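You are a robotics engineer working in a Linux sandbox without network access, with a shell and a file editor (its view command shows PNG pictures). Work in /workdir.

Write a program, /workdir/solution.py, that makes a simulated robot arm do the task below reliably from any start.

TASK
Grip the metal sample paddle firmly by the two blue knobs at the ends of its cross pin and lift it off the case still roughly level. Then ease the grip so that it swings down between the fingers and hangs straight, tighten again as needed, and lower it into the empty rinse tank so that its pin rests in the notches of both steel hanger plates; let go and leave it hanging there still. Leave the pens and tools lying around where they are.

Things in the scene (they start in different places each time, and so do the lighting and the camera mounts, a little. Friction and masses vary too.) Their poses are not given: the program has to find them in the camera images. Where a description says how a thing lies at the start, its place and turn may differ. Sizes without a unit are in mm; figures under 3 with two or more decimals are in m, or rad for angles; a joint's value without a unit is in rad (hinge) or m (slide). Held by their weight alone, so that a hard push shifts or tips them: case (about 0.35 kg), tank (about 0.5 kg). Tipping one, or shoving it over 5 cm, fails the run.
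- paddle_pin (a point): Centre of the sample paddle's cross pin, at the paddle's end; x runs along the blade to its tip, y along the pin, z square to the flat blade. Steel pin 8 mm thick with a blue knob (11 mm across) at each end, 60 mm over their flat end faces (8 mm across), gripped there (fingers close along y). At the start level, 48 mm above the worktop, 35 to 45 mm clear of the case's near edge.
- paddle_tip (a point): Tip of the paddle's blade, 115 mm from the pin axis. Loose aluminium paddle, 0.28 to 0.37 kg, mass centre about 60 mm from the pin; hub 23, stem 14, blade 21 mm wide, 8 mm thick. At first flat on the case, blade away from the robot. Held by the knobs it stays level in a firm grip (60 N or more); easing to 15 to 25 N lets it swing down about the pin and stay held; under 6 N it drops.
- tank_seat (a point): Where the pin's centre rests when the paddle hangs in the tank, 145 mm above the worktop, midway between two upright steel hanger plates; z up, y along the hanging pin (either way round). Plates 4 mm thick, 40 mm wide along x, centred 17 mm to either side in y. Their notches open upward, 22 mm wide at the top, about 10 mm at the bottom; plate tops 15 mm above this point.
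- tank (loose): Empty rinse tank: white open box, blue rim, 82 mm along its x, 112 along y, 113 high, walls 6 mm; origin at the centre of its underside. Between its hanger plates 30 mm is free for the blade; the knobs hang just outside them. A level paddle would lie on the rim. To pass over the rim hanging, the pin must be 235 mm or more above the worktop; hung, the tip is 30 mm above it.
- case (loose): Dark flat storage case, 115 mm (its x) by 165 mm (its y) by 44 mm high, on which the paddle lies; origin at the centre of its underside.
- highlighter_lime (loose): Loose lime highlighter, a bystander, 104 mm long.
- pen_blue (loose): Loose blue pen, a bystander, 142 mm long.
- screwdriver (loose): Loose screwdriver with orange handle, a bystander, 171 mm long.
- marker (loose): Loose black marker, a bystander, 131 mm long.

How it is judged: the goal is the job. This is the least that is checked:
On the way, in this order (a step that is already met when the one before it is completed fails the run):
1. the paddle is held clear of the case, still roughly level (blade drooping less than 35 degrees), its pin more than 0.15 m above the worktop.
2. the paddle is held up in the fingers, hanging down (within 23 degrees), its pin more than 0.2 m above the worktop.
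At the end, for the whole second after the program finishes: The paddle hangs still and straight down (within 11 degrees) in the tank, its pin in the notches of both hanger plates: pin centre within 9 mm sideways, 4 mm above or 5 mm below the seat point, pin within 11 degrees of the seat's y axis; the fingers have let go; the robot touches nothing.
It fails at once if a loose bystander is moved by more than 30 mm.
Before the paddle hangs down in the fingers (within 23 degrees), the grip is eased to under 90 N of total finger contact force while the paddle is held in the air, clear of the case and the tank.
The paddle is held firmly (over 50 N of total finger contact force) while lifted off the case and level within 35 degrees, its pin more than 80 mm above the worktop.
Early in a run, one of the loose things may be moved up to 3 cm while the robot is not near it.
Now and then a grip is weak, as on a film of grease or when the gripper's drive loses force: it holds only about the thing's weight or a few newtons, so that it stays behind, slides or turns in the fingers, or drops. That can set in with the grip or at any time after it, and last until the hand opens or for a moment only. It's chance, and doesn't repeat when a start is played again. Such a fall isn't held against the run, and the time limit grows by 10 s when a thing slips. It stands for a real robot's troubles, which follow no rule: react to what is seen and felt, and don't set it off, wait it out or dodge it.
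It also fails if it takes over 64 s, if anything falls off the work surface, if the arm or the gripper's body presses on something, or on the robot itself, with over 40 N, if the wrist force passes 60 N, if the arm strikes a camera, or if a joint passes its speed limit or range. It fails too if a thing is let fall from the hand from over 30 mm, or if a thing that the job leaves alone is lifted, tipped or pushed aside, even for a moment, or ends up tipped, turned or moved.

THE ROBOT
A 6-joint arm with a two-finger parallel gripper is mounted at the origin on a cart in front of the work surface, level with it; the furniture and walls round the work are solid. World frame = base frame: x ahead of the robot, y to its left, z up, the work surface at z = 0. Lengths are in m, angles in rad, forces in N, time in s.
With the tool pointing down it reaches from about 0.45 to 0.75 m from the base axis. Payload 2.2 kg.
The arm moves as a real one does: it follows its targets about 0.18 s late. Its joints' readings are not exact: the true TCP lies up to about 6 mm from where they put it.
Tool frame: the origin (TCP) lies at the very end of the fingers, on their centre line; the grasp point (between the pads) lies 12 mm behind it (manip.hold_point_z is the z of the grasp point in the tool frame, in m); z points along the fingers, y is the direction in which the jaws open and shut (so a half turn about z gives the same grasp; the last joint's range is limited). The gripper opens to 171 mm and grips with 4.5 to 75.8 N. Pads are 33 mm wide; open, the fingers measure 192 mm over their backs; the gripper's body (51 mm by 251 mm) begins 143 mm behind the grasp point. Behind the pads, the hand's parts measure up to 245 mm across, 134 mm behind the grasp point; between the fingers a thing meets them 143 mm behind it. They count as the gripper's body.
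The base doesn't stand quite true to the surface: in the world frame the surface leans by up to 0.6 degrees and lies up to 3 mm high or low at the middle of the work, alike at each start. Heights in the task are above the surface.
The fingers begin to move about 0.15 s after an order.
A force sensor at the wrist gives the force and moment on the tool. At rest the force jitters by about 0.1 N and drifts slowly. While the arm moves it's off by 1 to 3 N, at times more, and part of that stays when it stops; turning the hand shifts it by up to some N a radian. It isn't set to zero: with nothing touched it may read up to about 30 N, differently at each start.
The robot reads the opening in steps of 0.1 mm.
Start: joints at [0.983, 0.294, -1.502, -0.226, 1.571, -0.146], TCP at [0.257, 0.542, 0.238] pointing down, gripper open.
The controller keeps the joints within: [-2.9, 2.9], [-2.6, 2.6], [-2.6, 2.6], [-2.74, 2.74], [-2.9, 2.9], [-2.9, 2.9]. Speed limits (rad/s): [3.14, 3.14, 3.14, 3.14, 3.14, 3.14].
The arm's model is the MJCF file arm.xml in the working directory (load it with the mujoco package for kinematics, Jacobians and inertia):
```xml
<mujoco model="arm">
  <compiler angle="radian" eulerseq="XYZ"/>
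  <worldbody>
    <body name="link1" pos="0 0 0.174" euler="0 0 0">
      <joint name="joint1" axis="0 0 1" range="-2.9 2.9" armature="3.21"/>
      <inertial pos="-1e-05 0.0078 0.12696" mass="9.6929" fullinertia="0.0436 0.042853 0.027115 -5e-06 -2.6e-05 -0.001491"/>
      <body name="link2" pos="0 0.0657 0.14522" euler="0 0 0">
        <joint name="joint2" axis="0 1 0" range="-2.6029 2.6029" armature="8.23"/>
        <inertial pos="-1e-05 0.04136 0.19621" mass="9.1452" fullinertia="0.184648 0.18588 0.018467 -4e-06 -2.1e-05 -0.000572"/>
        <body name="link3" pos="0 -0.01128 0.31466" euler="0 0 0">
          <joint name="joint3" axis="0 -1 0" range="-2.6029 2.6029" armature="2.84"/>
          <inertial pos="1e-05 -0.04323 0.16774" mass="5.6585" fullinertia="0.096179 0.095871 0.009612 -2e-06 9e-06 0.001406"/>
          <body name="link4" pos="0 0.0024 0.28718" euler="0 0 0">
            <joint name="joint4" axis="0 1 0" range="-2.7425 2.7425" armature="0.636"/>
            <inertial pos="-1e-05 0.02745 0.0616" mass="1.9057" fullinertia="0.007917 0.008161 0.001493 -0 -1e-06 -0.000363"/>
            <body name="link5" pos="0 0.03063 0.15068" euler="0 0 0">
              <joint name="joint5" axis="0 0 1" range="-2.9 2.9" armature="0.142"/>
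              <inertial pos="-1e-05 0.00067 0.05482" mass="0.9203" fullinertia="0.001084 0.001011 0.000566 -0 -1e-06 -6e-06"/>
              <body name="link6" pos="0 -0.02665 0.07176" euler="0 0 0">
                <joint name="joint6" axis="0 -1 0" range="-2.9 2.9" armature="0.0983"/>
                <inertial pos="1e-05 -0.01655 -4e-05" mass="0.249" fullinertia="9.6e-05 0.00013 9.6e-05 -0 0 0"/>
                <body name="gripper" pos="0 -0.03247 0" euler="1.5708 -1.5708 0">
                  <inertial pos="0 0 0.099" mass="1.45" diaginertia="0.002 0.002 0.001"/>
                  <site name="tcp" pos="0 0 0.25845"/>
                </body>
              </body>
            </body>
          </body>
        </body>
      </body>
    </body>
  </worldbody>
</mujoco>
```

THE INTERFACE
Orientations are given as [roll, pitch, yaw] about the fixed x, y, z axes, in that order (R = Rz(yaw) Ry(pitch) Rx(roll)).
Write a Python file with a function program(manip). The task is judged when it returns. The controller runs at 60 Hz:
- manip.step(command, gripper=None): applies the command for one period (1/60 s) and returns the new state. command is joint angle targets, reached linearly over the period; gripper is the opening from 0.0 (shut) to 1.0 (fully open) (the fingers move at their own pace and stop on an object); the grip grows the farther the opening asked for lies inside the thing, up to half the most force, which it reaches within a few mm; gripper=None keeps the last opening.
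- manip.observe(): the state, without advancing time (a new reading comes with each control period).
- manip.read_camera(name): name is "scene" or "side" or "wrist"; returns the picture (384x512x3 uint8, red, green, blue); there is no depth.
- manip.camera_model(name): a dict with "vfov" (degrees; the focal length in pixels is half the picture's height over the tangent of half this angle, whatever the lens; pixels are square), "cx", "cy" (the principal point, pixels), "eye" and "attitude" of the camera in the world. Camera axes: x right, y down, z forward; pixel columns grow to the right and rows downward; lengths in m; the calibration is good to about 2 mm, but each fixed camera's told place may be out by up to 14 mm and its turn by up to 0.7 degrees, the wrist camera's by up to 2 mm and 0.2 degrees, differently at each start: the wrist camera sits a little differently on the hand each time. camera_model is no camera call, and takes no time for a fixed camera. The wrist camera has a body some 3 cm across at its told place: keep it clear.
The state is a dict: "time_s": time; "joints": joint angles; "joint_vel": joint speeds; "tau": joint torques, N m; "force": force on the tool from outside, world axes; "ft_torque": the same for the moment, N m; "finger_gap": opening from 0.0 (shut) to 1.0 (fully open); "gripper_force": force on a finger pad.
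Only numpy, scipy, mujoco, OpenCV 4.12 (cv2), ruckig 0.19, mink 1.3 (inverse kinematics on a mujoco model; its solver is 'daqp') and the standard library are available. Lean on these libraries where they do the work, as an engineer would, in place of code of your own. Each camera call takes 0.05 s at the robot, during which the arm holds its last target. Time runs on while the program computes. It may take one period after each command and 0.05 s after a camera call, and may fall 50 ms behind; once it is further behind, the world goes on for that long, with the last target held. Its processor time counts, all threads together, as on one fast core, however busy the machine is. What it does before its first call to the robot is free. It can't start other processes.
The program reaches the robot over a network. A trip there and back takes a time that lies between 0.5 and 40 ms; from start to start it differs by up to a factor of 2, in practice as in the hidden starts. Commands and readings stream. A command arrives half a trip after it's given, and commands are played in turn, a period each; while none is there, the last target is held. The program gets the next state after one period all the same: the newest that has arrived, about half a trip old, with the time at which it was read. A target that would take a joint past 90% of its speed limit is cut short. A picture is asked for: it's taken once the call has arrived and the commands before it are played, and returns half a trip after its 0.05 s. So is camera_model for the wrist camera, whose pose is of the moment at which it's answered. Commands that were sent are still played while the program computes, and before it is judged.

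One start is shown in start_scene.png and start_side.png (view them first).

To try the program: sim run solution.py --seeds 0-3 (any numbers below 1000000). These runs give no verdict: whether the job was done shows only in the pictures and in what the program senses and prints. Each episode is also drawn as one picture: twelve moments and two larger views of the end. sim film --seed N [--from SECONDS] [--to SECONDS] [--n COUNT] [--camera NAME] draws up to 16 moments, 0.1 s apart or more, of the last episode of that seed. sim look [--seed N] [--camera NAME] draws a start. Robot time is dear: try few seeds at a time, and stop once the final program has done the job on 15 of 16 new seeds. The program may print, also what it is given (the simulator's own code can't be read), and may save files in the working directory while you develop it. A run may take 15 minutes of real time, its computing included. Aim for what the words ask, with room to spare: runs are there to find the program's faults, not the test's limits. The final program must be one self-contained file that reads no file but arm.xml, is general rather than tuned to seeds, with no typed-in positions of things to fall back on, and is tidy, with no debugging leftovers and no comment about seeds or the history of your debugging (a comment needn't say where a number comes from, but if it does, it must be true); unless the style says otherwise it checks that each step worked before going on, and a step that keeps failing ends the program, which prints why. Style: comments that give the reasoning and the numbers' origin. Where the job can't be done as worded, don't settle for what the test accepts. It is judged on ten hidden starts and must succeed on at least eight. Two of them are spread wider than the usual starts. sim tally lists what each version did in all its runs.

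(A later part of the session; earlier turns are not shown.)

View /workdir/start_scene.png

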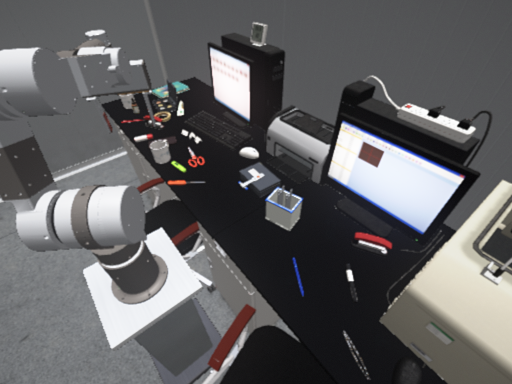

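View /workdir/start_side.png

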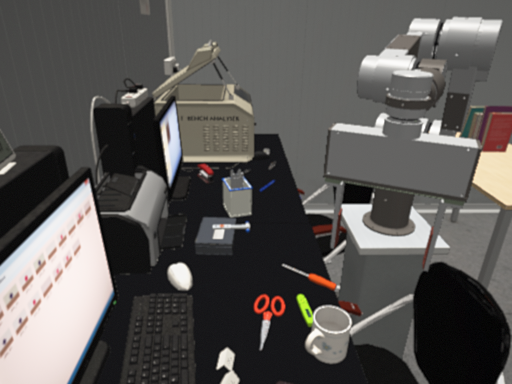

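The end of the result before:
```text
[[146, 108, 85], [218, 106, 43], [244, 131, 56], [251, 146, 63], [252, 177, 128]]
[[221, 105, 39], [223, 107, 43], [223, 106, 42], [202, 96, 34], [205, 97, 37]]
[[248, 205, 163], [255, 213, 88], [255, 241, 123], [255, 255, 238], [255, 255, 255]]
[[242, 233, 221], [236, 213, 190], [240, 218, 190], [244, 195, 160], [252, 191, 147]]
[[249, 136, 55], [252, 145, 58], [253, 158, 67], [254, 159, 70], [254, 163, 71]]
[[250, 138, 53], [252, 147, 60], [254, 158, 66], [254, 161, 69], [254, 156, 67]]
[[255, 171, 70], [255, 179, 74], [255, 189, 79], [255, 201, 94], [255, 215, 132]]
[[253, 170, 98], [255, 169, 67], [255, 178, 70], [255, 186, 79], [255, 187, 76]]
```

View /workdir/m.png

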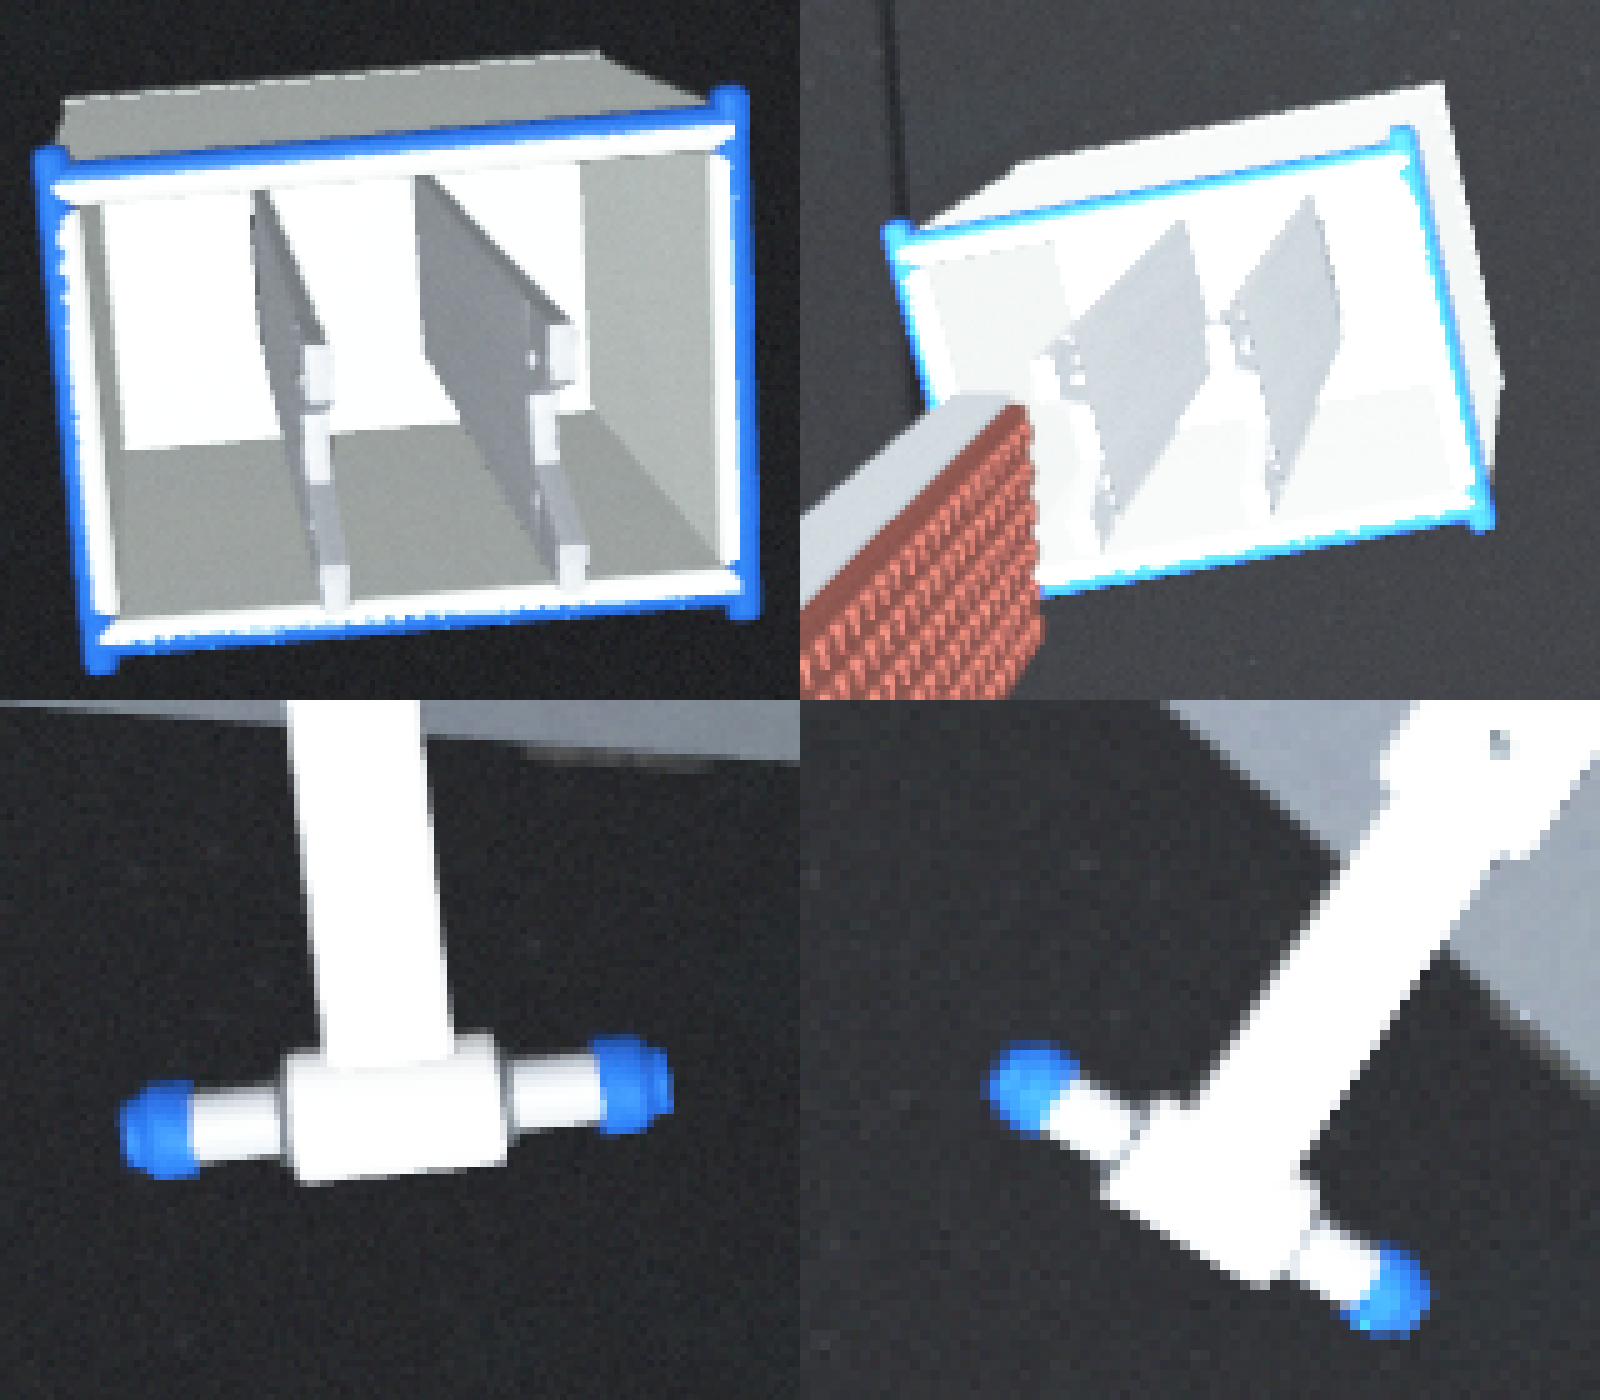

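```bash
cd /workdir; cat > dev/cal.py <<'E'
import pickle,cv2,numpy as np
from scipy.spatial.transform import Rotation as Ro
from scipy.optimize import least_squares
from scipy.ndimage import map_coordinates
np.set_printoptions(precision=4,suppress=True,linewidth=150)
o,l=pickle.load(open('data/p1.pkl','rb'))
def cam(cm): return np.array(cm['eye']),Ro.from_euler('xyz',cm['attitude']).as_matrix(),192/np.tan(np.radians(cm['vfov'])/2),np.array([cm['cx'],cm['cy']])
def proj(cm,P):
    e,R,f,c=cam(cm); q=(P-e)@R; return c+f*q[...,:2]/q[...,2:]
def back(cm,uv,z,k=0):
    e,R,f,c=cam(cm); n=(uv-c)/f; n=n*(1+k*(n**2).sum(1))[:,None]; r=np.c_[n,np.ones(len(uv))]@R.T; return e+r*((z-e[2])/r[:,2:])
# straightness of hand bar and seam
g=o[0][0].astype(float).mean(2)
print('bar',[ (x,round(370+ (np.arange(13)*np.diff(g[370:384,x-3:x+3].mean(1)).clip(0)).sum()/np.diff(g[370:384,x-3:x+3].mean(1)).clip(0).sum(),2)) for x in range(10,512,60)])
print('bar top',[ (x,345+int(np.argmax(abs(np.diff(g[345:358,x]))))) for x in range(10,512,40)])
E=[]
for i in [1,2,3,4,5,6]:
    im,cm,s=o[i]; b=im[...,2].astype(float)-im[...,0]
    n,lab,st,ce=cv2.connectedComponentsWithStats((b>60).astype('u1'))
    k=1+np.argmax(st[1:,2]*st[1:,3]); uv=np.argwhere(lab==k)[:,::-1]
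    P=back(cm,uv,.113)[:,:2]; r=cv2.minAreaRect(P.astype('f4')*1000); print(i,r)
    c=np.array(r[0])/1000; yaw=np.radians((r[2]+45)%90-45); R=np.array([[np.cos(yaw),-np.sin(yaw)],[np.sin(yaw),np.cos(yaw)]])
    pts=[]
    for ax,h,w in [(0,.043,.045),(1,.057,.03)]:
        for sg in (-1,1):
            for t in np.linspace(-w,w,30):
                u=np.arange(-.008,.008,.0002)+h; L=np.zeros((len(u),2)); L[:,ax]=sg*u; L[:,1-ax]=t
                px=proj(cm,np.c_[L@R.T+c,0*u+.113]); v=map_coordinates(b,px.T[::-1],order=1)
                j=v.argmax()
                if v[j]<80: continue
                th=(v[j]+v[-5:].mean())/2; jj=j+np.argmax(v[j:]<th)
                if jj==j: continue
                a=(v[jj-1]-th)/(v[jj-1]-v[jj]); pts.append([*(px[jj-1]+a*(px[jj]-px[jj-1])),ax,sg])
    E.append((cm,np.array(pts)))
def res(p,E,k=0):
    out=[]
    for cm,pts in E:
        P=back(cm,pts[:,:2],p[2],k)[:,:2]-p[:2]; y=p[3]; L=P@np.array([[np.cos(y),-np.sin(y)],[np.sin(y),np.cos(y)]])
        ax=pts[:,2].astype(int); out.append(L[np.arange(len(L)),ax]*pts[:,3]-p[4:6][ax])
    return np.concatenate(out)*1000
p0=np.array([.5,-.08,.113,.15,.043,.057])
r=least_squares(res,p0,args=(E,),loss='soft_l1',f_scale=.3); print(r.x,r.fun.std())
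r2=least_squares(lambda p:res(p,E,p[6]),np.r_[p0,0],loss='soft_l1',f_scale=.3); print(r2.x,r2.fun.std())
for e in E:
    q=least_squares(lambda p:res(np.r_[p,r.x[4:]],[e]),r.x[:4],loss='soft_l1',f_scale=.3); print(q.x,q.fun.std(),len(q.fun))
for i in [0,1,7,8]:
    im,cm,s=o[i]; b=im[...,2].astype(float)-im[...,0]
    n,lab,st,ce=cv2.connectedComponentsWithStats((b>80).astype('u1'))
    ks=[k for k in range(1,n) if 15<st[k,4]<250 and st[k,2]<20 and st[k,3]<20]
    P=back(cm,ce[ks],.048); print(i,st[ks,4],P[:2].mean(0),np.linalg.norm(P[0]-P[1]),np.arctan2(*(P[0]-P[1])[:2]))
c=np.array([a for a,s in l]); q=np.array([s['joints'] for a,s in l]); t=np.array([s['time_s'] for a,s in l])
for lag in range(8,16): print(lag,abs(c[:140-lag]-q[lag:140]).max())
print(np.diff(t)[:20])
E
python dev/cal.py
```

```text
bar [(10, np.float64(376.19)), (70, np.float64(375.82)), (130, np.float64(375.87)), (190, np.float64(375.53)), (250, np.float64(375.36)), (310, np.float64(375.44)), (370, np.float64(375.1)), (430, np.float64(374.87)), (490, np.float64(374.92))]
bar top [(10, 351), (50, 351), (90, 351), (130, 351), (170, 351), (210, 350), (250, 351), (290, 351), (330, 351), (370, 351), (410, 351), (450, 350), (490, 350)]
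1 ((496.62945556640625, -82.61267852783203), (90.14334106445312, 114.77003479003906), 10.784977912902832)
2 ((500.15985107421875, -99.08612060546875), (90.04647064208984, 116.232666015625), 10.346409797668457)
3 ((499.96923828125, -99.73135375976562), (89.24071502685547, 114.29090118408203), 10.803178787231445)
4 ((500.001708984375, -99.70500946044922), (89.62825775146484, 114.21480560302734), 10.725439071655273)
5 ((500.0962829589844, -99.69670104980469), (89.53520965576172, 114.11856842041016), 10.533976554870605)
6 ((500.37432861328125, -99.3278579711914), (90.11255645751953, 114.51947784423828), 10.76355266571045)
[ 0.5    -0.0996  0.1132  0.1882  0.042   0.0569] 5.013130410785632
[ 0.5001 -0.0996  0.1135  0.1881  0.042   0.0569  0.0092] 5.000511494834683
[ 0.4971 -0.0825  0.1141  0.1873] 0.14044616622226905 120
[ 0.5007 -0.0997  0.1165  0.1897] 0.15600865693121568 102
[ 0.4999 -0.0998  0.1129  0.1888] 0.0995274250745217 120
[ 0.4998 -0.0999  0.1126  0.1884] 0.11858248860964468 120
[ 0.4999 -0.0999  0.1126  0.1872] 0.19486046911778818 120
[ 0.5003 -0.0994  0.1135  0.1888] 0.056013587271786965 120
0 [57 50] [0.4661 0.2049 0.048 ] 0.052695695255363835 0.5500160079713597
1 [57 32] [ 0.4626 -0.0342  0.048 ] 0.5287480016527376 0.06708213193137809
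7 [78 80] [0.4659 0.205  0.048 ] 0.052212498433465905 -2.5952830758205105
8 [140 144] [0.4659 0.2045 0.048 ] 0.05252833606318409 -2.5967023022752467
8 0.040864585291515265
9 0.028912388173960246
10 0.017060081794695314
11 0.00589279147670474
12 0.008966270376712271
13 0.020239921561726493
14 0.03205595991118404
15 0.04403112035321055
[0.0167 0.0167 0.0166 0.0167 0.0167 0.0166 0.0167 0.0167 0.0166 0.0167 0.0167 0.0166 0.0167 0.0167 0.0166 0.0167 0.0167 0.0166 0.0167 0.0167]
```

```bash
cd /workdir; sed -i 's/for i in \[1,2,3,4,5,6\]/for i in [3,4,5,6]/' dev/cal.py; python dev/cal.py | sed -n 7,13p
cat > dev/p2.py <<'E'
exec(open('dev/p1.py').read())
def program(manip):
    np.set_printoptions(precision=4,suppress=True,linewidth=150)
    q=manip.observe()['joints'].copy(); out=[]; log=[]; G=[1.]
    def st(c):
        s=manip.step(c,G[0]); log.append((c,G[0],s)); return s
    def go(p,yaw,T,shot=True):
        nonlocal q
        q1=ik(np.array(p),Rd(yaw),q); n=int(T*60)
        for i in range(1,n+21):
            t=min(1,i/n); st(q+(q1-q)*t**3*(10-15*t+6*t*t))
        q=q1
        if shot: snap()
    def snap():
        im=manip.read_camera('wrist'); cm=manip.camera_model('wrist'); s=manip.observe()
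        out.append((im,cm,s,manip.read_camera('side'))); print(s['time_s'],G[0]*171,s['finger_gap']*171,s['gripper_force'],s['force'],s['ft_torque'])
    def wait(T):
        for i in range(int(T*60)): st(q)
    x,y,yaw=.4659,.2045,-.546
    G[0]=.09/.171
    go([x,y,.15],yaw,2.2); go([x,y,.048-.016],yaw,1.2)
    for g in np.arange(66,50,-.1): G[0]=g/171; st(q)
    wait(.4); snap()
    go([x,y,.06],yaw,.6); go([x,y,.27],yaw,1.2); wait(.5); snap()
    k=0
    while k<400:
        G[0]+=.04/171; s=st(q); k+=1
        if s['gripper_force']<30 and k%20==0: wait(.3); snap()
        if s['gripper_force']<7.5: break
    wait(1.5); snap()
    G[0]=50/171; wait(.6); snap()
    go([.5,-.0997,.27],.188,2)
    go([.5,-.0997,.16],.188,1.5)
    go([.5,-.0997,.138],.188,1.)
    f0=manip.observe()['force'][2]
    for z in np.arange(.138,.12,-.0001):
        q=ik(np.array([.5,-.0997,z]),Rd(.188),q); s=st(q)
        if s['force'][2]-f0>2.5: break
    print(z); wait(.4); snap()
    G[0]=.08/.171; wait(.8); snap()
    go([.5,-.0997,.2],.188,1.); wait(1); snap()
    pickle.dump((out,log),open('data/p2.pkl','wb'))
E
sim run dev/p2.py --seeds 0
```

```text
[ 0.5    -0.0998  0.1129  0.1883  0.0419  0.0569] 0.1898401723595959
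[ 0.5    -0.0998  0.1129  0.1883  0.0419  0.0569 -0.0009] 0.1902874201555633
[ 0.5    -0.0998  0.113   0.1888] 0.08599268393123036 120
[ 0.4998 -0.0999  0.1126  0.1883] 0.09334446555128195 120
[ 0.4999 -0.0999  0.1127  0.1873] 0.20383689263935734 120
[ 0.5003 -0.0994  0.1135  0.1888] 0.06675967871888447 120
0 [57 50] [0.4661 0.2049 0.048 ] 0.052695695255363835 0.5500160079713597
seed 0: ran (31.12 s)
  peaks (forces smoothed over 0.04 s; joint_speed as a share of its limit): {'wrist_N': 8.11, 'joint_speed': 0.39}
  printed:
    2.625 90.0 89.98598179908997 0.0 [  4.7228   7.0871 -13.508 ] [ 0.1566 -0.0423  0.0178]
    4.3333 90.0 89.98598179908997 0.0 [  4.5082   7.3017 -13.3632] [ 0.151  -0.0488  0.0242]
    7.575 50.100000000000904 58.823521176058804 37.899746373295784 [  4.4157   7.8372 -13.2398] [0.301  0.0104 0.0428]
    8.675 50.100000000000904 58.823521176058804 37.90001057088375 [  4.4935   7.0877 -16.201 ] [0.2155 0.1125 0.0227]
    10.375 50.100000000000904 58.823521176058804 37.9004068672657 [  4.8644   7.1461 -15.9428] [0.2029 0.0261 0.0219]
    11.05 50.100000000000904 58.823521176058804 37.90021799504757 [  4.7072   7.3439 -16.1597] [0.2131 0.0528 0.0192]
    15.1917 58.90000000000107 59.29037451872594 16.87394142150879 [  4.2625   7.7511 -16.1936] [0.2437 0.1276 0.0217]
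    16.0 59.70000000000109 59.757227861393076 2.799837291240692 [  4.6376   7.3788 -16.1463] [0.1794 0.0114 0.0192]
    17.6833 59.74000000000109 59.757227861393076 2.2456879913806915 [  4.3862   7.3053 -16.2738] [ 0.1395 -0.0619  0.0171]
    18.45 50.0 58.823521176058804 37.899965420365334 [  4.528    7.1567 -16.2238] [ 0.1511 -0.0388  0.0187]
    20.9583 50.0 58.823521176058804 37.89984852075577 [  4.7599   7.9055 -16.0314] [ 0.1437 -0.1401 -0.0392]
    22.9667 50.0 58.823521176058804 37.90009930729866 [  4.362    7.5457 -16.1601] [ 0.1412 -0.1307 -0.0365]
    24.475 50.0 58.823521176058804 37.9001721739769 [  4.4675   7.683  -15.9485] [ 0.1317 -0.14   -0.0354]
    0.1318000000000007
    26.0917 50.0 58.823521176058804 37.90025129914284 [ 0.219  10.0597 -6.529 ] [ 0.7334  1.0393 -0.075 ]
    27.0583 80.0 79.94863493174658 0.0 [  4.5807   7.6821 -13.4016] [ 0.1368 -0.1305 -0.0378]
    28.5667 80.0 79.94863493174658 0.0 [  4.8062   7.5397 -13.391 ] [ 0.1286 -0.1457 -0.0385]
    29.7417 80.0 79.94863493174658 0.0 [  4.9145   7.9841 -13.3271] [ 0.1408 -0.1337 -0.0362]
seed 0 drawn, picture: /workdir/pics/film_3_0.png
1 run
```

```bash
cd /workdir; python - <<'E'
import pickle,cv2,numpy as np
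import matplotlib; matplotlib.use('Agg')
E
python - <<'E'
import pickle,cv2,numpy as np
np.set_printoptions(precision=3,suppress=True,linewidth=150)
o,l=pickle.load(open('/workdir/data/p2.pkl','rb'))
t=[i[0][60:330,130:450,::-1] for i in o][1:]
cv2.imwrite('/workdir/m.png',np.vstack([np.hstack(t[i:i+4]) for i in range(0,16,4)]))
t=[cv2.resize(i[3][100:290,150:350,::-1],None,fx=1.6,fy=1.6) for i in o][1:]
cv2.imwrite('/workdir/m2.png',np.vstack([np.hstack(t[i:i+4]) for i in range(0,16,4)]))
for c,g,s in l[::3]:
    T=s['time_s']
    if 5.2<T<6.6 or 7.6<T<8.6 or 14.2<T<16.4 or 17.6<T<18.1 or 25.1<T<26: print('%.2f %.2f %.2f %.1f'%(T,g*171,s['finger_gap']*171,s['gripper_force']),s['force'],s['ft_torque'])
E
```

View /workdir/m.png

View /workdir/m2.png

```text
5.21 61.30 62.56 0.0 [  4.583   7.248 -13.5  ] [ 0.152 -0.034  0.023]
5.26 61.00 62.32 0.0 [  4.555   7.198 -13.303] [ 0.144 -0.042  0.022]
5.31 60.70 61.97 0.2 [  4.828   7.306 -13.805] [ 0.206 -0.111  0.013]
5.36 60.40 61.74 0.2 [  4.751   7.665 -13.261] [ 0.226 -0.107  0.023]
5.41 60.10 61.39 0.2 [  4.6     7.87  -13.541] [ 0.254 -0.086  0.036]
5.46 59.80 61.04 0.2 [  4.477   7.418 -13.441] [ 0.269 -0.068  0.027]
5.51 59.50 60.81 0.2 [  4.578   7.723 -13.309] [ 0.302 -0.055  0.03 ]
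5.56 59.20 60.46 0.3 [  4.73    7.781 -13.293] [ 0.306 -0.046  0.036]
5.61 58.90 60.22 0.3 [  4.681   8.005 -13.294] [ 0.318 -0.049  0.037]
5.66 58.60 59.87 0.3 [  4.783   7.95  -13.468] [ 0.326 -0.029  0.043]
5.71 58.30 59.64 6.7 [  4.676   7.811 -13.407] [ 0.322 -0.051  0.043]
5.76 58.00 59.52 12.9 [  4.691   7.814 -13.57 ] [ 0.321 -0.04   0.045]
5.81 57.70 59.29 18.8 [  4.642   8.166 -13.561] [ 0.312 -0.032  0.038]
5.86 57.40 59.17 24.6 [  4.55    7.974 -13.331] [ 0.313 -0.019  0.036]
5.91 57.10 58.94 31.2 [  4.431   7.954 -13.433] [ 0.308 -0.016  0.04 ]
5.96 56.80 58.82 37.9 [  4.268   7.971 -13.567] [0.294 0.001 0.038]
6.01 56.50 58.82 37.9 [  4.285   7.834 -13.267] [0.307 0.004 0.038]
6.06 56.20 58.82 37.9 [  4.464   7.758 -13.255] [ 0.298 -0.     0.041]
6.11 55.90 58.82 37.9 [  4.386   7.614 -13.104] [0.292 0.003 0.038]
6.16 55.60 58.82 37.9 [  4.482   7.809 -13.288] [ 0.303 -0.004  0.039]
6.21 55.30 58.82 37.9 [  4.346   7.74  -13.396] [0.301 0.001 0.039]
6.26 55.00 58.82 37.9 [  4.439   7.833 -13.318] [ 0.297 -0.001  0.032]
6.31 54.70 58.82 37.9 [  4.282   7.756 -13.436] [ 0.299 -0.008  0.037]
6.36 54.40 58.82 37.9 [  4.435   7.738 -13.412] [ 0.304 -0.001  0.037]
6.41 54.10 58.82 37.9 [  4.47    7.851 -13.342] [ 0.304 -0.007  0.039]
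6.46 53.80 58.82 37.9 [  4.401   7.672 -13.409] [ 0.307 -0.003  0.037]
6.51 53.50 58.82 37.9 [  4.269   7.651 -13.259] [0.301 0.002 0.048]
6.56 53.20 58.82 37.9 [  4.462   7.594 -13.478] [ 0.299 -0.003  0.037]
7.67 50.10 58.82 37.9 [  4.408   7.77  -13.198] [0.298 0.003 0.038]
7.72 50.10 58.82 37.9 [  4.25    7.616 -13.199] [ 0.297 -0.     0.039]
7.78 50.10 58.82 37.9 [  4.43    7.804 -13.269] [ 0.303 -0.008  0.044]
7.83 50.10 58.82 37.9 [  4.414   7.774 -13.368] [ 0.295 -0.008  0.034]
7.88 50.10 58.82 37.9 [  5.897   8.38  -14.481] [ 0.316 -0.321  0.079]
7.92 50.10 58.82 37.9 [  5.562   7.502 -14.7  ] [ 0.054 -0.322  0.05 ]
7.97 50.10 58.82 37.9 [  4.47    6.393 -16.088] [-0.023 -0.198 -0.001]
8.03 50.10 58.82 37.9 [  4.344   6.658 -16.39 ] [ 0.006 -0.012 -0.031]
8.07 50.10 58.82 37.9 [  4.215   7.895 -15.515] [ 0.07   0.069 -0.03 ]
8.12 50.10 58.82 37.9 [  3.584   6.8   -14.817] [ 0.017  0.101 -0.047]
8.18 50.10 58.82 37.9 [  4.16    7.234 -15.123] [ 0.034  0.015 -0.021]
8.22 50.10 58.82 37.9 [  4.476   7.499 -14.474] [0.171 0.023 0.009]
8.28 50.10 58.82 37.9 [  5.14    7.252 -15.274] [0.192 0.033 0.016]
8.32 50.10 58.82 37.9 [  4.8     6.28  -14.941] [0.214 0.052 0.023]
8.38 50.10 58.82 37.9 [  4.709   6.957 -15.915] [0.234 0.064 0.029]
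8.43 50.10 58.82 37.9 [  4.71    7.095 -15.813] [0.23  0.058 0.022]
8.47 50.10 58.82 37.9 [  4.523   7.137 -15.789] [0.229 0.049 0.028]
8.53 50.10 58.82 37.9 [  4.557   7.432 -16.153] [0.243 0.044 0.035]
8.57 50.10 58.82 37.9 [  4.799   7.177 -16.158] [0.236 0.048 0.03 ]
14.24 57.58 58.82 37.9 [  4.743   7.387 -16.048] [0.217 0.059 0.024]
14.29 57.70 58.82 37.9 [  4.673   7.522 -16.298] [0.211 0.049 0.023]
14.34 57.82 58.82 37.9 [  4.466   7.24  -16.174] [0.22  0.058 0.022]
14.39 57.94 58.82 37.9 [  4.537   7.406 -16.233] [0.217 0.055 0.019]
14.44 58.06 58.82 37.9 [  4.688   7.346 -16.169] [0.209 0.058 0.022]
14.49 58.18 58.82 37.9 [  4.674   7.347 -16.252] [0.219 0.055 0.032]
14.54 58.30 58.82 37.9 [  4.617   7.218 -16.207] [0.209 0.057 0.032]
14.59 58.42 58.82 36.7 [  4.631   7.506 -16.385] [0.208 0.054 0.02 ]
14.64 58.54 58.82 34.0 [  4.529   7.118 -16.353] [0.211 0.058 0.028]
14.69 58.66 58.94 31.2 [  4.546   7.303 -16.133] [0.208 0.05  0.025]
14.74 58.78 58.94 28.5 [  4.605   7.253 -16.436] [0.211 0.059 0.028]
14.79 58.90 59.06 25.9 [  4.544   7.224 -16.225] [0.21  0.05  0.027]
14.84 58.90 59.06 23.4 [  4.562   7.13  -16.206] [0.183 0.008 0.031]
14.89 58.90 59.17 21.1 [  4.701   7.093 -15.717] [ 0.161 -0.027  0.024]
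14.94 58.90 59.17 18.8 [  4.734   6.874 -16.032] [ 0.154 -0.039  0.024]
14.99 58.90 59.29 17.5 [  5.02    7.176 -16.168] [ 0.154 -0.044  0.025]
15.04 58.90 59.29 17.1 [  4.383   7.241 -16.477] [0.183 0.014 0.018]
15.09 58.90 59.29 17.0 [  4.212   7.5   -16.193] [0.226 0.073 0.025]
15.32 59.02 59.29 16.9 [  4.944   6.81  -15.968] [ 0.102 -0.114  0.026]
15.37 59.14 59.29 16.9 [  4.567   7.332 -16.307] [ 0.169 -0.033  0.02 ]
15.42 59.26 59.29 16.9 [  3.978   7.11  -16.217] [0.188 0.048 0.025]
15.47 59.38 59.29 16.1 [  4.487   7.212 -16.395] [0.196 0.035 0.028]
15.52 59.50 59.41 14.2 [  4.333   6.884 -16.126] [ 0.152 -0.029  0.028]
15.57 59.62 59.41 12.1 [  4.851   7.064 -16.137] [ 0.129 -0.067  0.024]
15.62 59.70 59.52 9.9 [  4.96    6.98  -16.025] [ 0.149 -0.043  0.026]
15.67 59.70 59.52 7.8 [  4.663   7.166 -16.457] [ 0.164 -0.022  0.031]
15.72 59.70 59.64 5.7 [  4.948   7.172 -16.1  ] [ 0.145 -0.052  0.026]
15.77 59.70 59.76 3.8 [  4.861   6.969 -15.924] [ 0.136 -0.066  0.024]
15.82 59.70 59.76 3.0 [  4.724   7.077 -16.098] [ 0.144 -0.058  0.02 ]
15.87 59.70 59.76 2.9 [  4.589   7.373 -16.296] [ 0.154 -0.03   0.026]
16.08 59.74 59.76 2.8 [  4.765   7.024 -16.342] [ 0.139 -0.063  0.029]
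16.13 59.74 59.76 2.8 [  4.645   7.166 -16.132] [ 0.136 -0.079  0.025]
16.18 59.74 59.76 2.8 [  4.587   7.179 -16.189] [ 0.135 -0.075  0.025]
16.23 59.74 59.76 2.8 [  4.808   7.336 -16.33 ] [ 0.126 -0.079  0.026]
16.28 59.74 59.76 2.4 [  4.471   7.324 -16.397] [ 0.15  -0.056  0.019]
16.33 59.74 59.76 2.3 [  4.463   7.299 -16.074] [ 0.169 -0.031  0.02 ]
16.38 59.74 59.76 2.3 [  4.319   7.216 -16.082] [ 0.153 -0.008  0.025]
17.80 50.00 59.76 2.2 [  4.541   7.592 -16.27 ] [ 0.161 -0.03   0.018]
17.85 50.00 59.76 2.2 [  4.447   7.405 -16.635] [ 0.156 -0.029  0.023]
17.90 50.00 59.76 2.2 [  4.513   7.399 -16.172] [ 0.158 -0.028  0.019]
17.95 50.00 59.06 36.2 [  4.591   7.393 -16.336] [ 0.137 -0.068  0.02 ]
18.00 50.00 58.82 37.9 [  4.804   7.392 -16.041] [ 0.135 -0.057  0.031]
18.05 50.00 58.82 37.9 [  4.625   7.265 -16.136] [ 0.164 -0.034  0.02 ]
25.14 50.00 58.82 37.9 [  4.576   7.445 -15.905] [ 0.131 -0.134 -0.04 ]
25.19 50.00 58.82 37.9 [  4.617   7.727 -16.111] [ 0.135 -0.133 -0.034]
25.24 50.00 58.82 37.9 [  4.702   7.366 -15.8  ] [ 0.132 -0.136 -0.032]
25.29 50.00 58.82 37.9 [  4.687   7.713 -15.769] [ 0.135 -0.139 -0.032]
25.34 50.00 58.82 37.9 [  4.245   7.863 -15.961] [ 0.133 -0.129 -0.033]
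25.39 50.00 58.82 37.9 [  4.562   7.74  -16.025] [ 0.139 -0.131 -0.037]
25.44 50.00 58.82 37.9 [  4.588   7.849 -16.121] [ 0.146 -0.137 -0.034]
25.49 50.00 58.82 37.9 [  4.986   8.1   -15.945] [ 0.138 -0.128 -0.04 ]
25.54 50.00 58.82 37.9 [  4.38    7.864 -15.177] [ 0.161 -0.066 -0.033]
25.59 50.00 58.82 37.9 [  3.413   8.311 -13.371] [ 0.267  0.261 -0.065]
25.64 50.00 58.82 37.9 [  1.979   9.084 -11.925] [ 0.375  0.542 -0.068]
25.69 50.00 58.82 37.9 [ 1.161  9.359 -9.845] [ 0.48   0.712 -0.079]
25.74 50.00 58.82 37.9 [ 1.077  9.882 -8.38 ] [ 0.584  0.846 -0.077]
25.79 50.00 58.82 37.9 [ 0.608  9.934 -7.583] [ 0.659  0.949 -0.084]
25.84 50.00 58.82 37.9 [ 0.215 10.132 -6.622] [ 0.695  1.023 -0.082]
25.89 50.00 58.82 37.9 [ 0.325 10.359 -6.533] [ 0.72   1.039 -0.077]
25.94 50.00 58.82 37.9 [ 0.333 10.087 -6.702] [ 0.729  1.041 -0.074]
25.99 50.00 58.82 37.9 [ 0.258 10.08  -6.668] [ 0.725  1.028 -0.08 ]
Traceback (most recent call last):
  File "<stdin>", line 2, in <module>
ModuleNotFoundError: No module named 'matplotlib'
```

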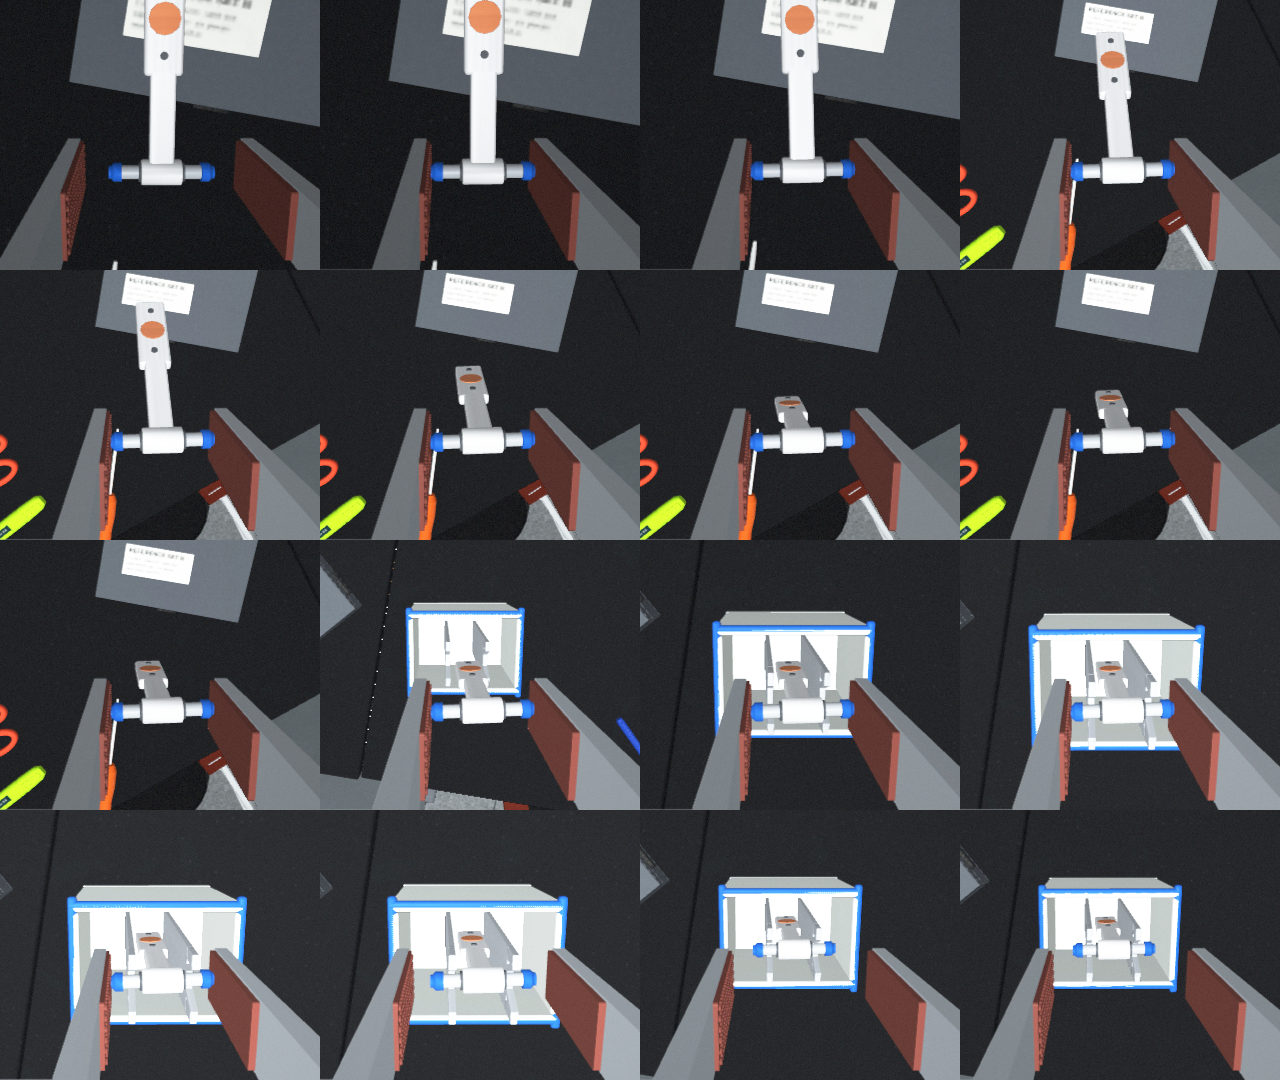

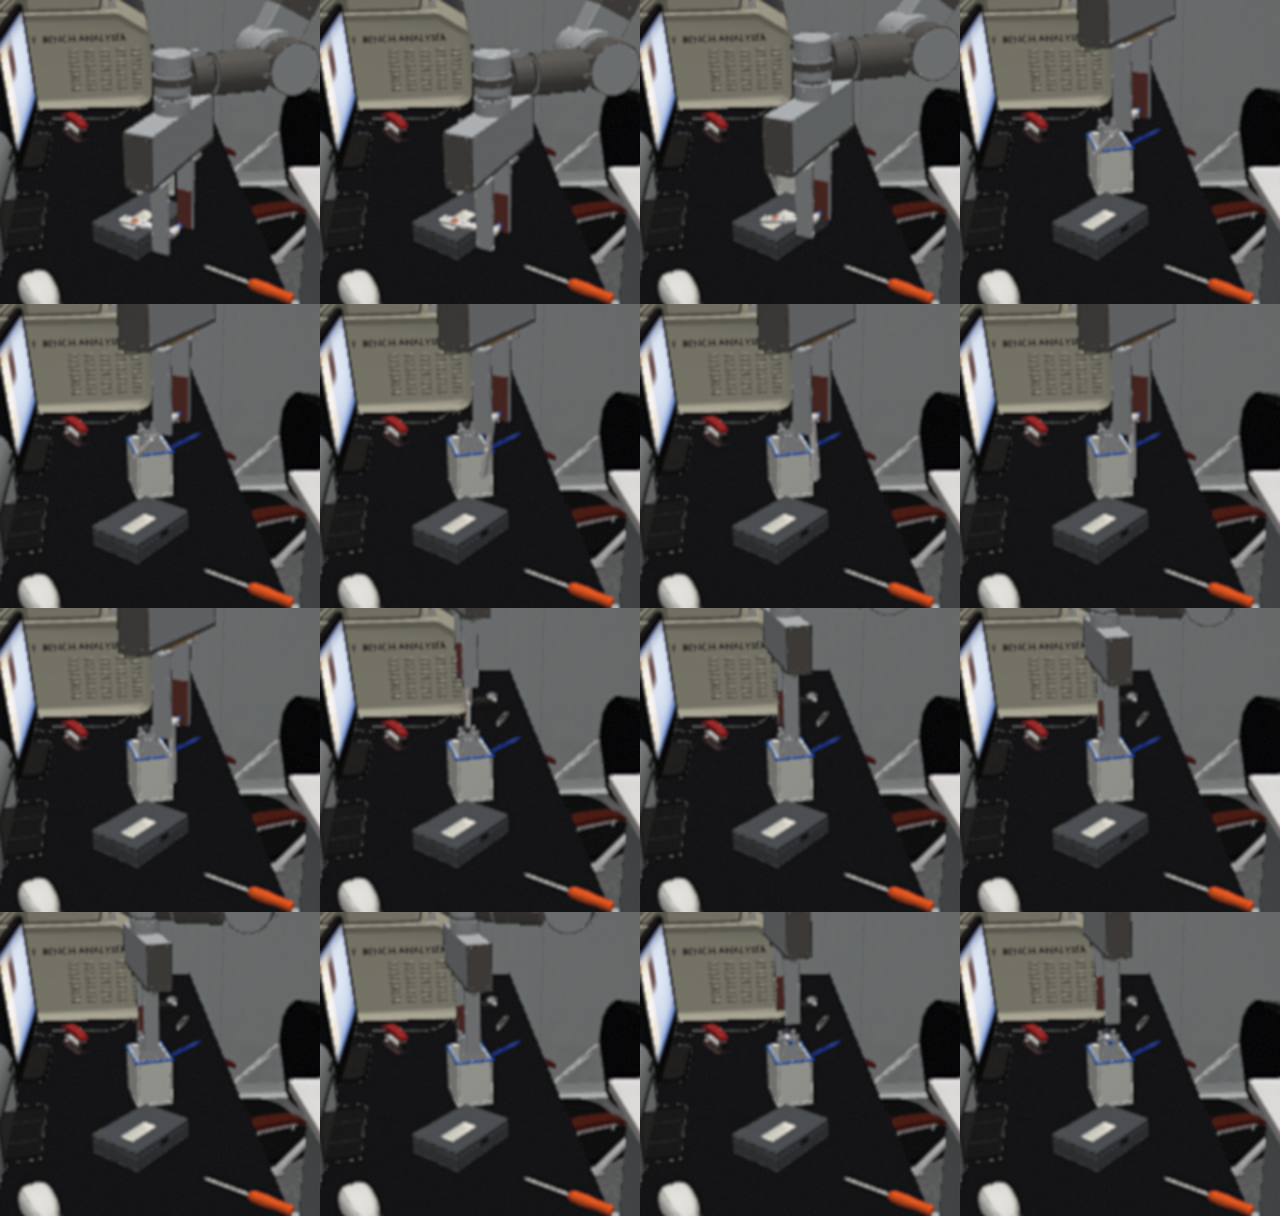

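```bash
cd /workdir; cat > dev/a2.py <<'E'
exec(open('dev/p1.py').read())
np.set_printoptions(precision=4,suppress=True,linewidth=150)
o,l=pickle.load(open('data/p2.pkl','rb'))
def cam(cm): return np.array(cm['eye']),Ro.from_euler('xyz',cm['attitude']).as_matrix(),192/np.tan(np.radians(cm['vfov'])/2),np.array([cm['cx'],cm['cy']])
for i,(im,cm,s,_) in enumerate(o[:13]):
    e,Rc,f,c=cam(cm); p,R=fk(s['joints'])
    b=im[...,2].astype(float)-im[...,0]
    n,lab,st,ce=cv2.connectedComponentsWithStats((b>70).astype('u1'))
    ks=[k for k in range(1,n) if 40<st[k,4]<350 and st[k,2]<24 and st[k,3]<24]
    ray=lambda uv:Rc@np.r_[(uv-c)/f,1]
    zz=.048 if i<2 else p[2]+.016
    K=np.array([e+ray(ce[k])*(zz-e[2])/ray(ce[k])[2] for k in ks[:2]]); pin=K.mean(0)
    mk=(-b>50)&(im[...,1]>0.5*im[...,0]); mk[:,:262]=0; mk[:,310:]=0; mk[225:]=0
    uv=np.argwhere(mk)[:,::-1].mean(0); r=ray(uv)
    P=e+r*(.052-e[2])/r[2]
    # angle
    th=np.radians(np.arange(-10,120,.1)); X=R[:,0]; Z=np.array([0,0,1.])
    D=pin+.083*(np.cos(th)[:,None]*X-np.sin(th)[:,None]*Z)+.004*(np.sin(th)[:,None]*X+np.cos(th)[:,None]*Z)
    q=(D-e)@Rc; u=c+f*q[:,:2]/q[:,2:]; k=np.argmin(np.linalg.norm(u-uv,axis=1))
    print(i,s['time_s'],'pin',R.T@(pin-p)*1000,np.linalg.norm(K[0]-K[1]).round(4),'dot',uv,mk.sum(),R.T@(P-pin) if i<3 else '',np.degrees(th[k]).round(1),(u[k]-uv), im[int(uv[1]),int(uv[0])])
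for c,g,s in l[::3]:
    T=s['time_s']
    if 8.6<T<11.2: print('%.2f %.2f %.2f %.1f z%.3f'%(T,g*171,s['finger_gap']*171,s['gripper_force'],fk(s['joints'])[0][2]),s['force'],s['ft_torque'])
E
python dev/a2.py
```

```text
0 2.625 pin [  0.2683   0.0919 102.049 ] 0.0524 dot [279.3383  82.2126] 334 [ 0.0851 -0.0001 -0.004 ] 1.7 [-0.1428  2.6479] [253 190 132]
1 4.3333 pin [ -0.0571   0.6929 -15.4083] 0.0525 dot [294.3998  78.006 ] 828 [ 0.0852 -0.0004 -0.0039] 1.8 [0.1822 4.2627] [228 143  98]
2 7.575 pin [  0.763    1.2977 -16.0014] 0.0519 dot [294.3067  76.4535] 838 [ 0.0851 -0.0012 -0.0041] 3.1 [1.2644 4.2529] [228 142  95]
3 8.675 pin [  1.5981   1.2471 -16.0012] 0.0516 dot [289.1882  79.0971] 680  11.4 [4.0238 2.3128] [223 136  93]
4 10.375 pin [  1.3481   1.1633 -15.9999] 0.0515 dot [282.0744 119.4077] 336  48.4 [3.4906 0.3517] [208 129  92]
5 11.05 pin [  1.3101   1.1776 -15.9998] 0.0515 dot [282.0657 119.4328] 335  48.4 [3.5747 0.3842] [208 131  90]
6 15.1917 pin [  1.1096   1.1408 -16.0002] 0.0516 dot [280.3893 168.2819] 149  78.2 [2.0968 0.0396] [142  89  67]
7 16.0 pin [  1.1541   1.0615 -15.9998] 0.0517 dot [279.3294 192.7529] 85  91.8 [ 2.4007 -0.0296] [126  80  56]
8 17.6833 pin [  1.249    1.0629 -15.9996] 0.0516 dot [279.8614 187.604 ] 101  89.1 [1.9521 0.0614] [125  74  53]
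9 18.45 pin [  1.1845   1.0534 -15.9996] 0.0511 dot [279.7629 188.2577] 97  89.4 [2.0154 0.0384] [125  78  56]
10 20.9583 pin [  1.259    1.0802 -15.9999] 0.0512 dot [279.8673 188.2653] 98  89.5 [1.9464 0.1099] [152  96  73]
11 22.9667 pin [  1.2482   1.0659 -15.9991] 0.0512 dot [279.8283 188.2929] 99  89.4 [ 1.9577 -0.0422] [141  88  63]
12 24.475 pin [  1.2051   1.0451 -15.9994] 0.0513 dot [279.76 188.27] 100  89.4 [ 2.0226 -0.0188] [153  93  67]
8.79 50.10 58.82 37.9 z0.060 [  4.823    7.1729 -16.0997] [0.1996 0.1141 0.0082]
8.84 50.10 58.82 37.9 z0.060 [  4.5699   7.203  -16.0581] [0.2012 0.1021 0.014 ]
8.89 50.10 58.82 37.9 z0.060 [  4.4649   7.1821 -15.9614] [0.2179 0.1049 0.0228]
8.94 50.10 58.82 37.9 z0.060 [  4.6413   7.0727 -16.4034] [0.2302 0.0706 0.0259]
8.99 50.10 58.82 37.9 z0.060 [  4.3759   6.859  -16.1404] [0.2156 0.0872 0.0274]
9.04 50.10 58.82 37.9 z0.061 [  4.0493   6.8296 -16.6565] [0.2    0.1348 0.0162]
9.09 50.10 58.82 37.9 z0.064 [  3.4079   6.3956 -16.8732] [0.1719 0.1466 0.0025]
9.14 50.10 58.82 37.9 z0.068 [  4.7083   6.9668 -16.7151] [0.1711 0.1213 0.0114]
9.19 50.10 58.82 37.9 z0.073 [  4.6545   5.9765 -17.582 ] [0.1827 0.0812 0.0135]
9.24 50.10 58.82 37.9 z0.081 [  4.6024   7.317  -18.2026] [0.2043 0.0706 0.0186]
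9.29 50.10 58.82 37.9 z0.090 [  5.2082   6.8711 -18.5521] [0.2064 0.0393 0.0148]
9.34 50.10 58.82 37.9 z0.101 [  5.4987   7.542  -17.8638] [0.2221 0.0229 0.0258]
9.39 50.10 58.82 37.9 z0.114 [  3.5389   6.8063 -16.6446] [0.2472 0.0487 0.0255]
9.44 50.10 58.82 37.9 z0.129 [  4.6755   8.1703 -15.6156] [0.2798 0.0611 0.023 ]
9.49 50.10 58.82 37.9 z0.144 [  3.3307   7.8121 -16.2647] [0.3015 0.0766 0.0297]
9.54 50.10 58.82 37.9 z0.161 [  5.7737   7.5727 -18.5755] [ 0.2465 -0.0018  0.0279]
9.59 50.10 58.82 37.9 z0.178 [  7.6632   6.5462 -14.7852] [ 0.191  -0.0923  0.0208]
9.64 50.10 58.82 37.9 z0.194 [  7.7698   5.4768 -14.5466] [ 0.2071 -0.0561  0.029 ]
9.69 50.10 58.82 37.9 z0.210 [  5.7652   7.2172 -15.152 ] [0.2342 0.0163 0.0248]
9.74 50.10 58.82 37.9 z0.224 [  4.7917   7.0209 -15.0848] [0.2063 0.0403 0.0326]
9.79 50.10 58.82 37.9 z0.237 [  4.0191   7.8921 -14.5309] [0.1955 0.0483 0.0178]
9.84 50.10 58.82 37.9 z0.247 [  4.3552   7.6023 -13.7798] [0.1929 0.0739 0.0311]
9.89 50.10 58.82 37.9 z0.256 [  3.1612   7.1719 -14.9143] [0.1875 0.112  0.0185]
9.94 50.10 58.82 37.9 z0.262 [  3.922    7.9601 -15.4259] [0.1911 0.1123 0.0231]
9.99 50.10 58.82 37.9 z0.266 [  3.5449   8.277  -15.4523] [0.183  0.1133 0.0139]
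10.04 50.10 58.82 37.9 z0.268 [  4.1526   7.7679 -15.1363] [0.1948 0.1057 0.0222]
10.09 50.10 58.82 37.9 z0.269 [  4.7046   7.3647 -15.2756] [0.2126 0.0646 0.0263]
10.14 50.10 58.82 37.9 z0.269 [  4.7437   7.6678 -16.501 ] [0.1967 0.0596 0.0233]
10.19 50.10 58.82 37.9 z0.268 [  4.6469   7.7353 -16.522 ] [0.2038 0.0917 0.0201]
10.24 50.10 58.82 37.9 z0.268 [  4.2732   7.4698 -16.2257] [0.2232 0.0875 0.0207]
10.47 50.10 58.82 37.9 z0.269 [  4.876    7.4466 -16.0615] [0.2115 0.066  0.0254]
10.52 50.10 58.82 37.9 z0.269 [  4.622    7.3112 -16.2807] [0.2055 0.052  0.0291]
10.57 50.10 58.82 37.9 z0.269 [  4.5135   7.0164 -16.1951] [0.2073 0.0558 0.0161]
10.62 50.10 58.82 37.9 z0.270 [  4.7134   7.2102 -16.0137] [0.2122 0.0438 0.0261]
10.67 50.10 58.82 37.9 z0.270 [  4.8519   7.2748 -16.0455] [0.2084 0.0483 0.0299]
10.72 50.10 58.82 37.9 z0.270 [  4.7326   7.2282 -16.027 ] [0.201  0.0465 0.0161]
10.77 50.10 58.82 37.9 z0.270 [  4.4941   7.2635 -15.9852] [0.2049 0.0515 0.0173]
10.82 50.10 58.82 37.9 z0.270 [  4.5535   7.1622 -16.211 ] [0.2159 0.054  0.0184]
10.87 50.10 58.82 37.9 z0.270 [  4.6431   7.2083 -16.109 ] [0.2075 0.0513 0.0268]
10.92 50.10 58.82 37.9 z0.270 [  4.7954   7.2502 -16.1187] [0.2115 0.0443 0.0266]
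11.14 50.14 58.82 37.9 z0.270 [  4.3736   7.1057 -16.0632] [0.2108 0.053  0.0218]
11.19 50.26 58.82 37.9 z0.270 [  4.5387   7.3525 -16.1173] [0.2113 0.0504 0.0258]
```

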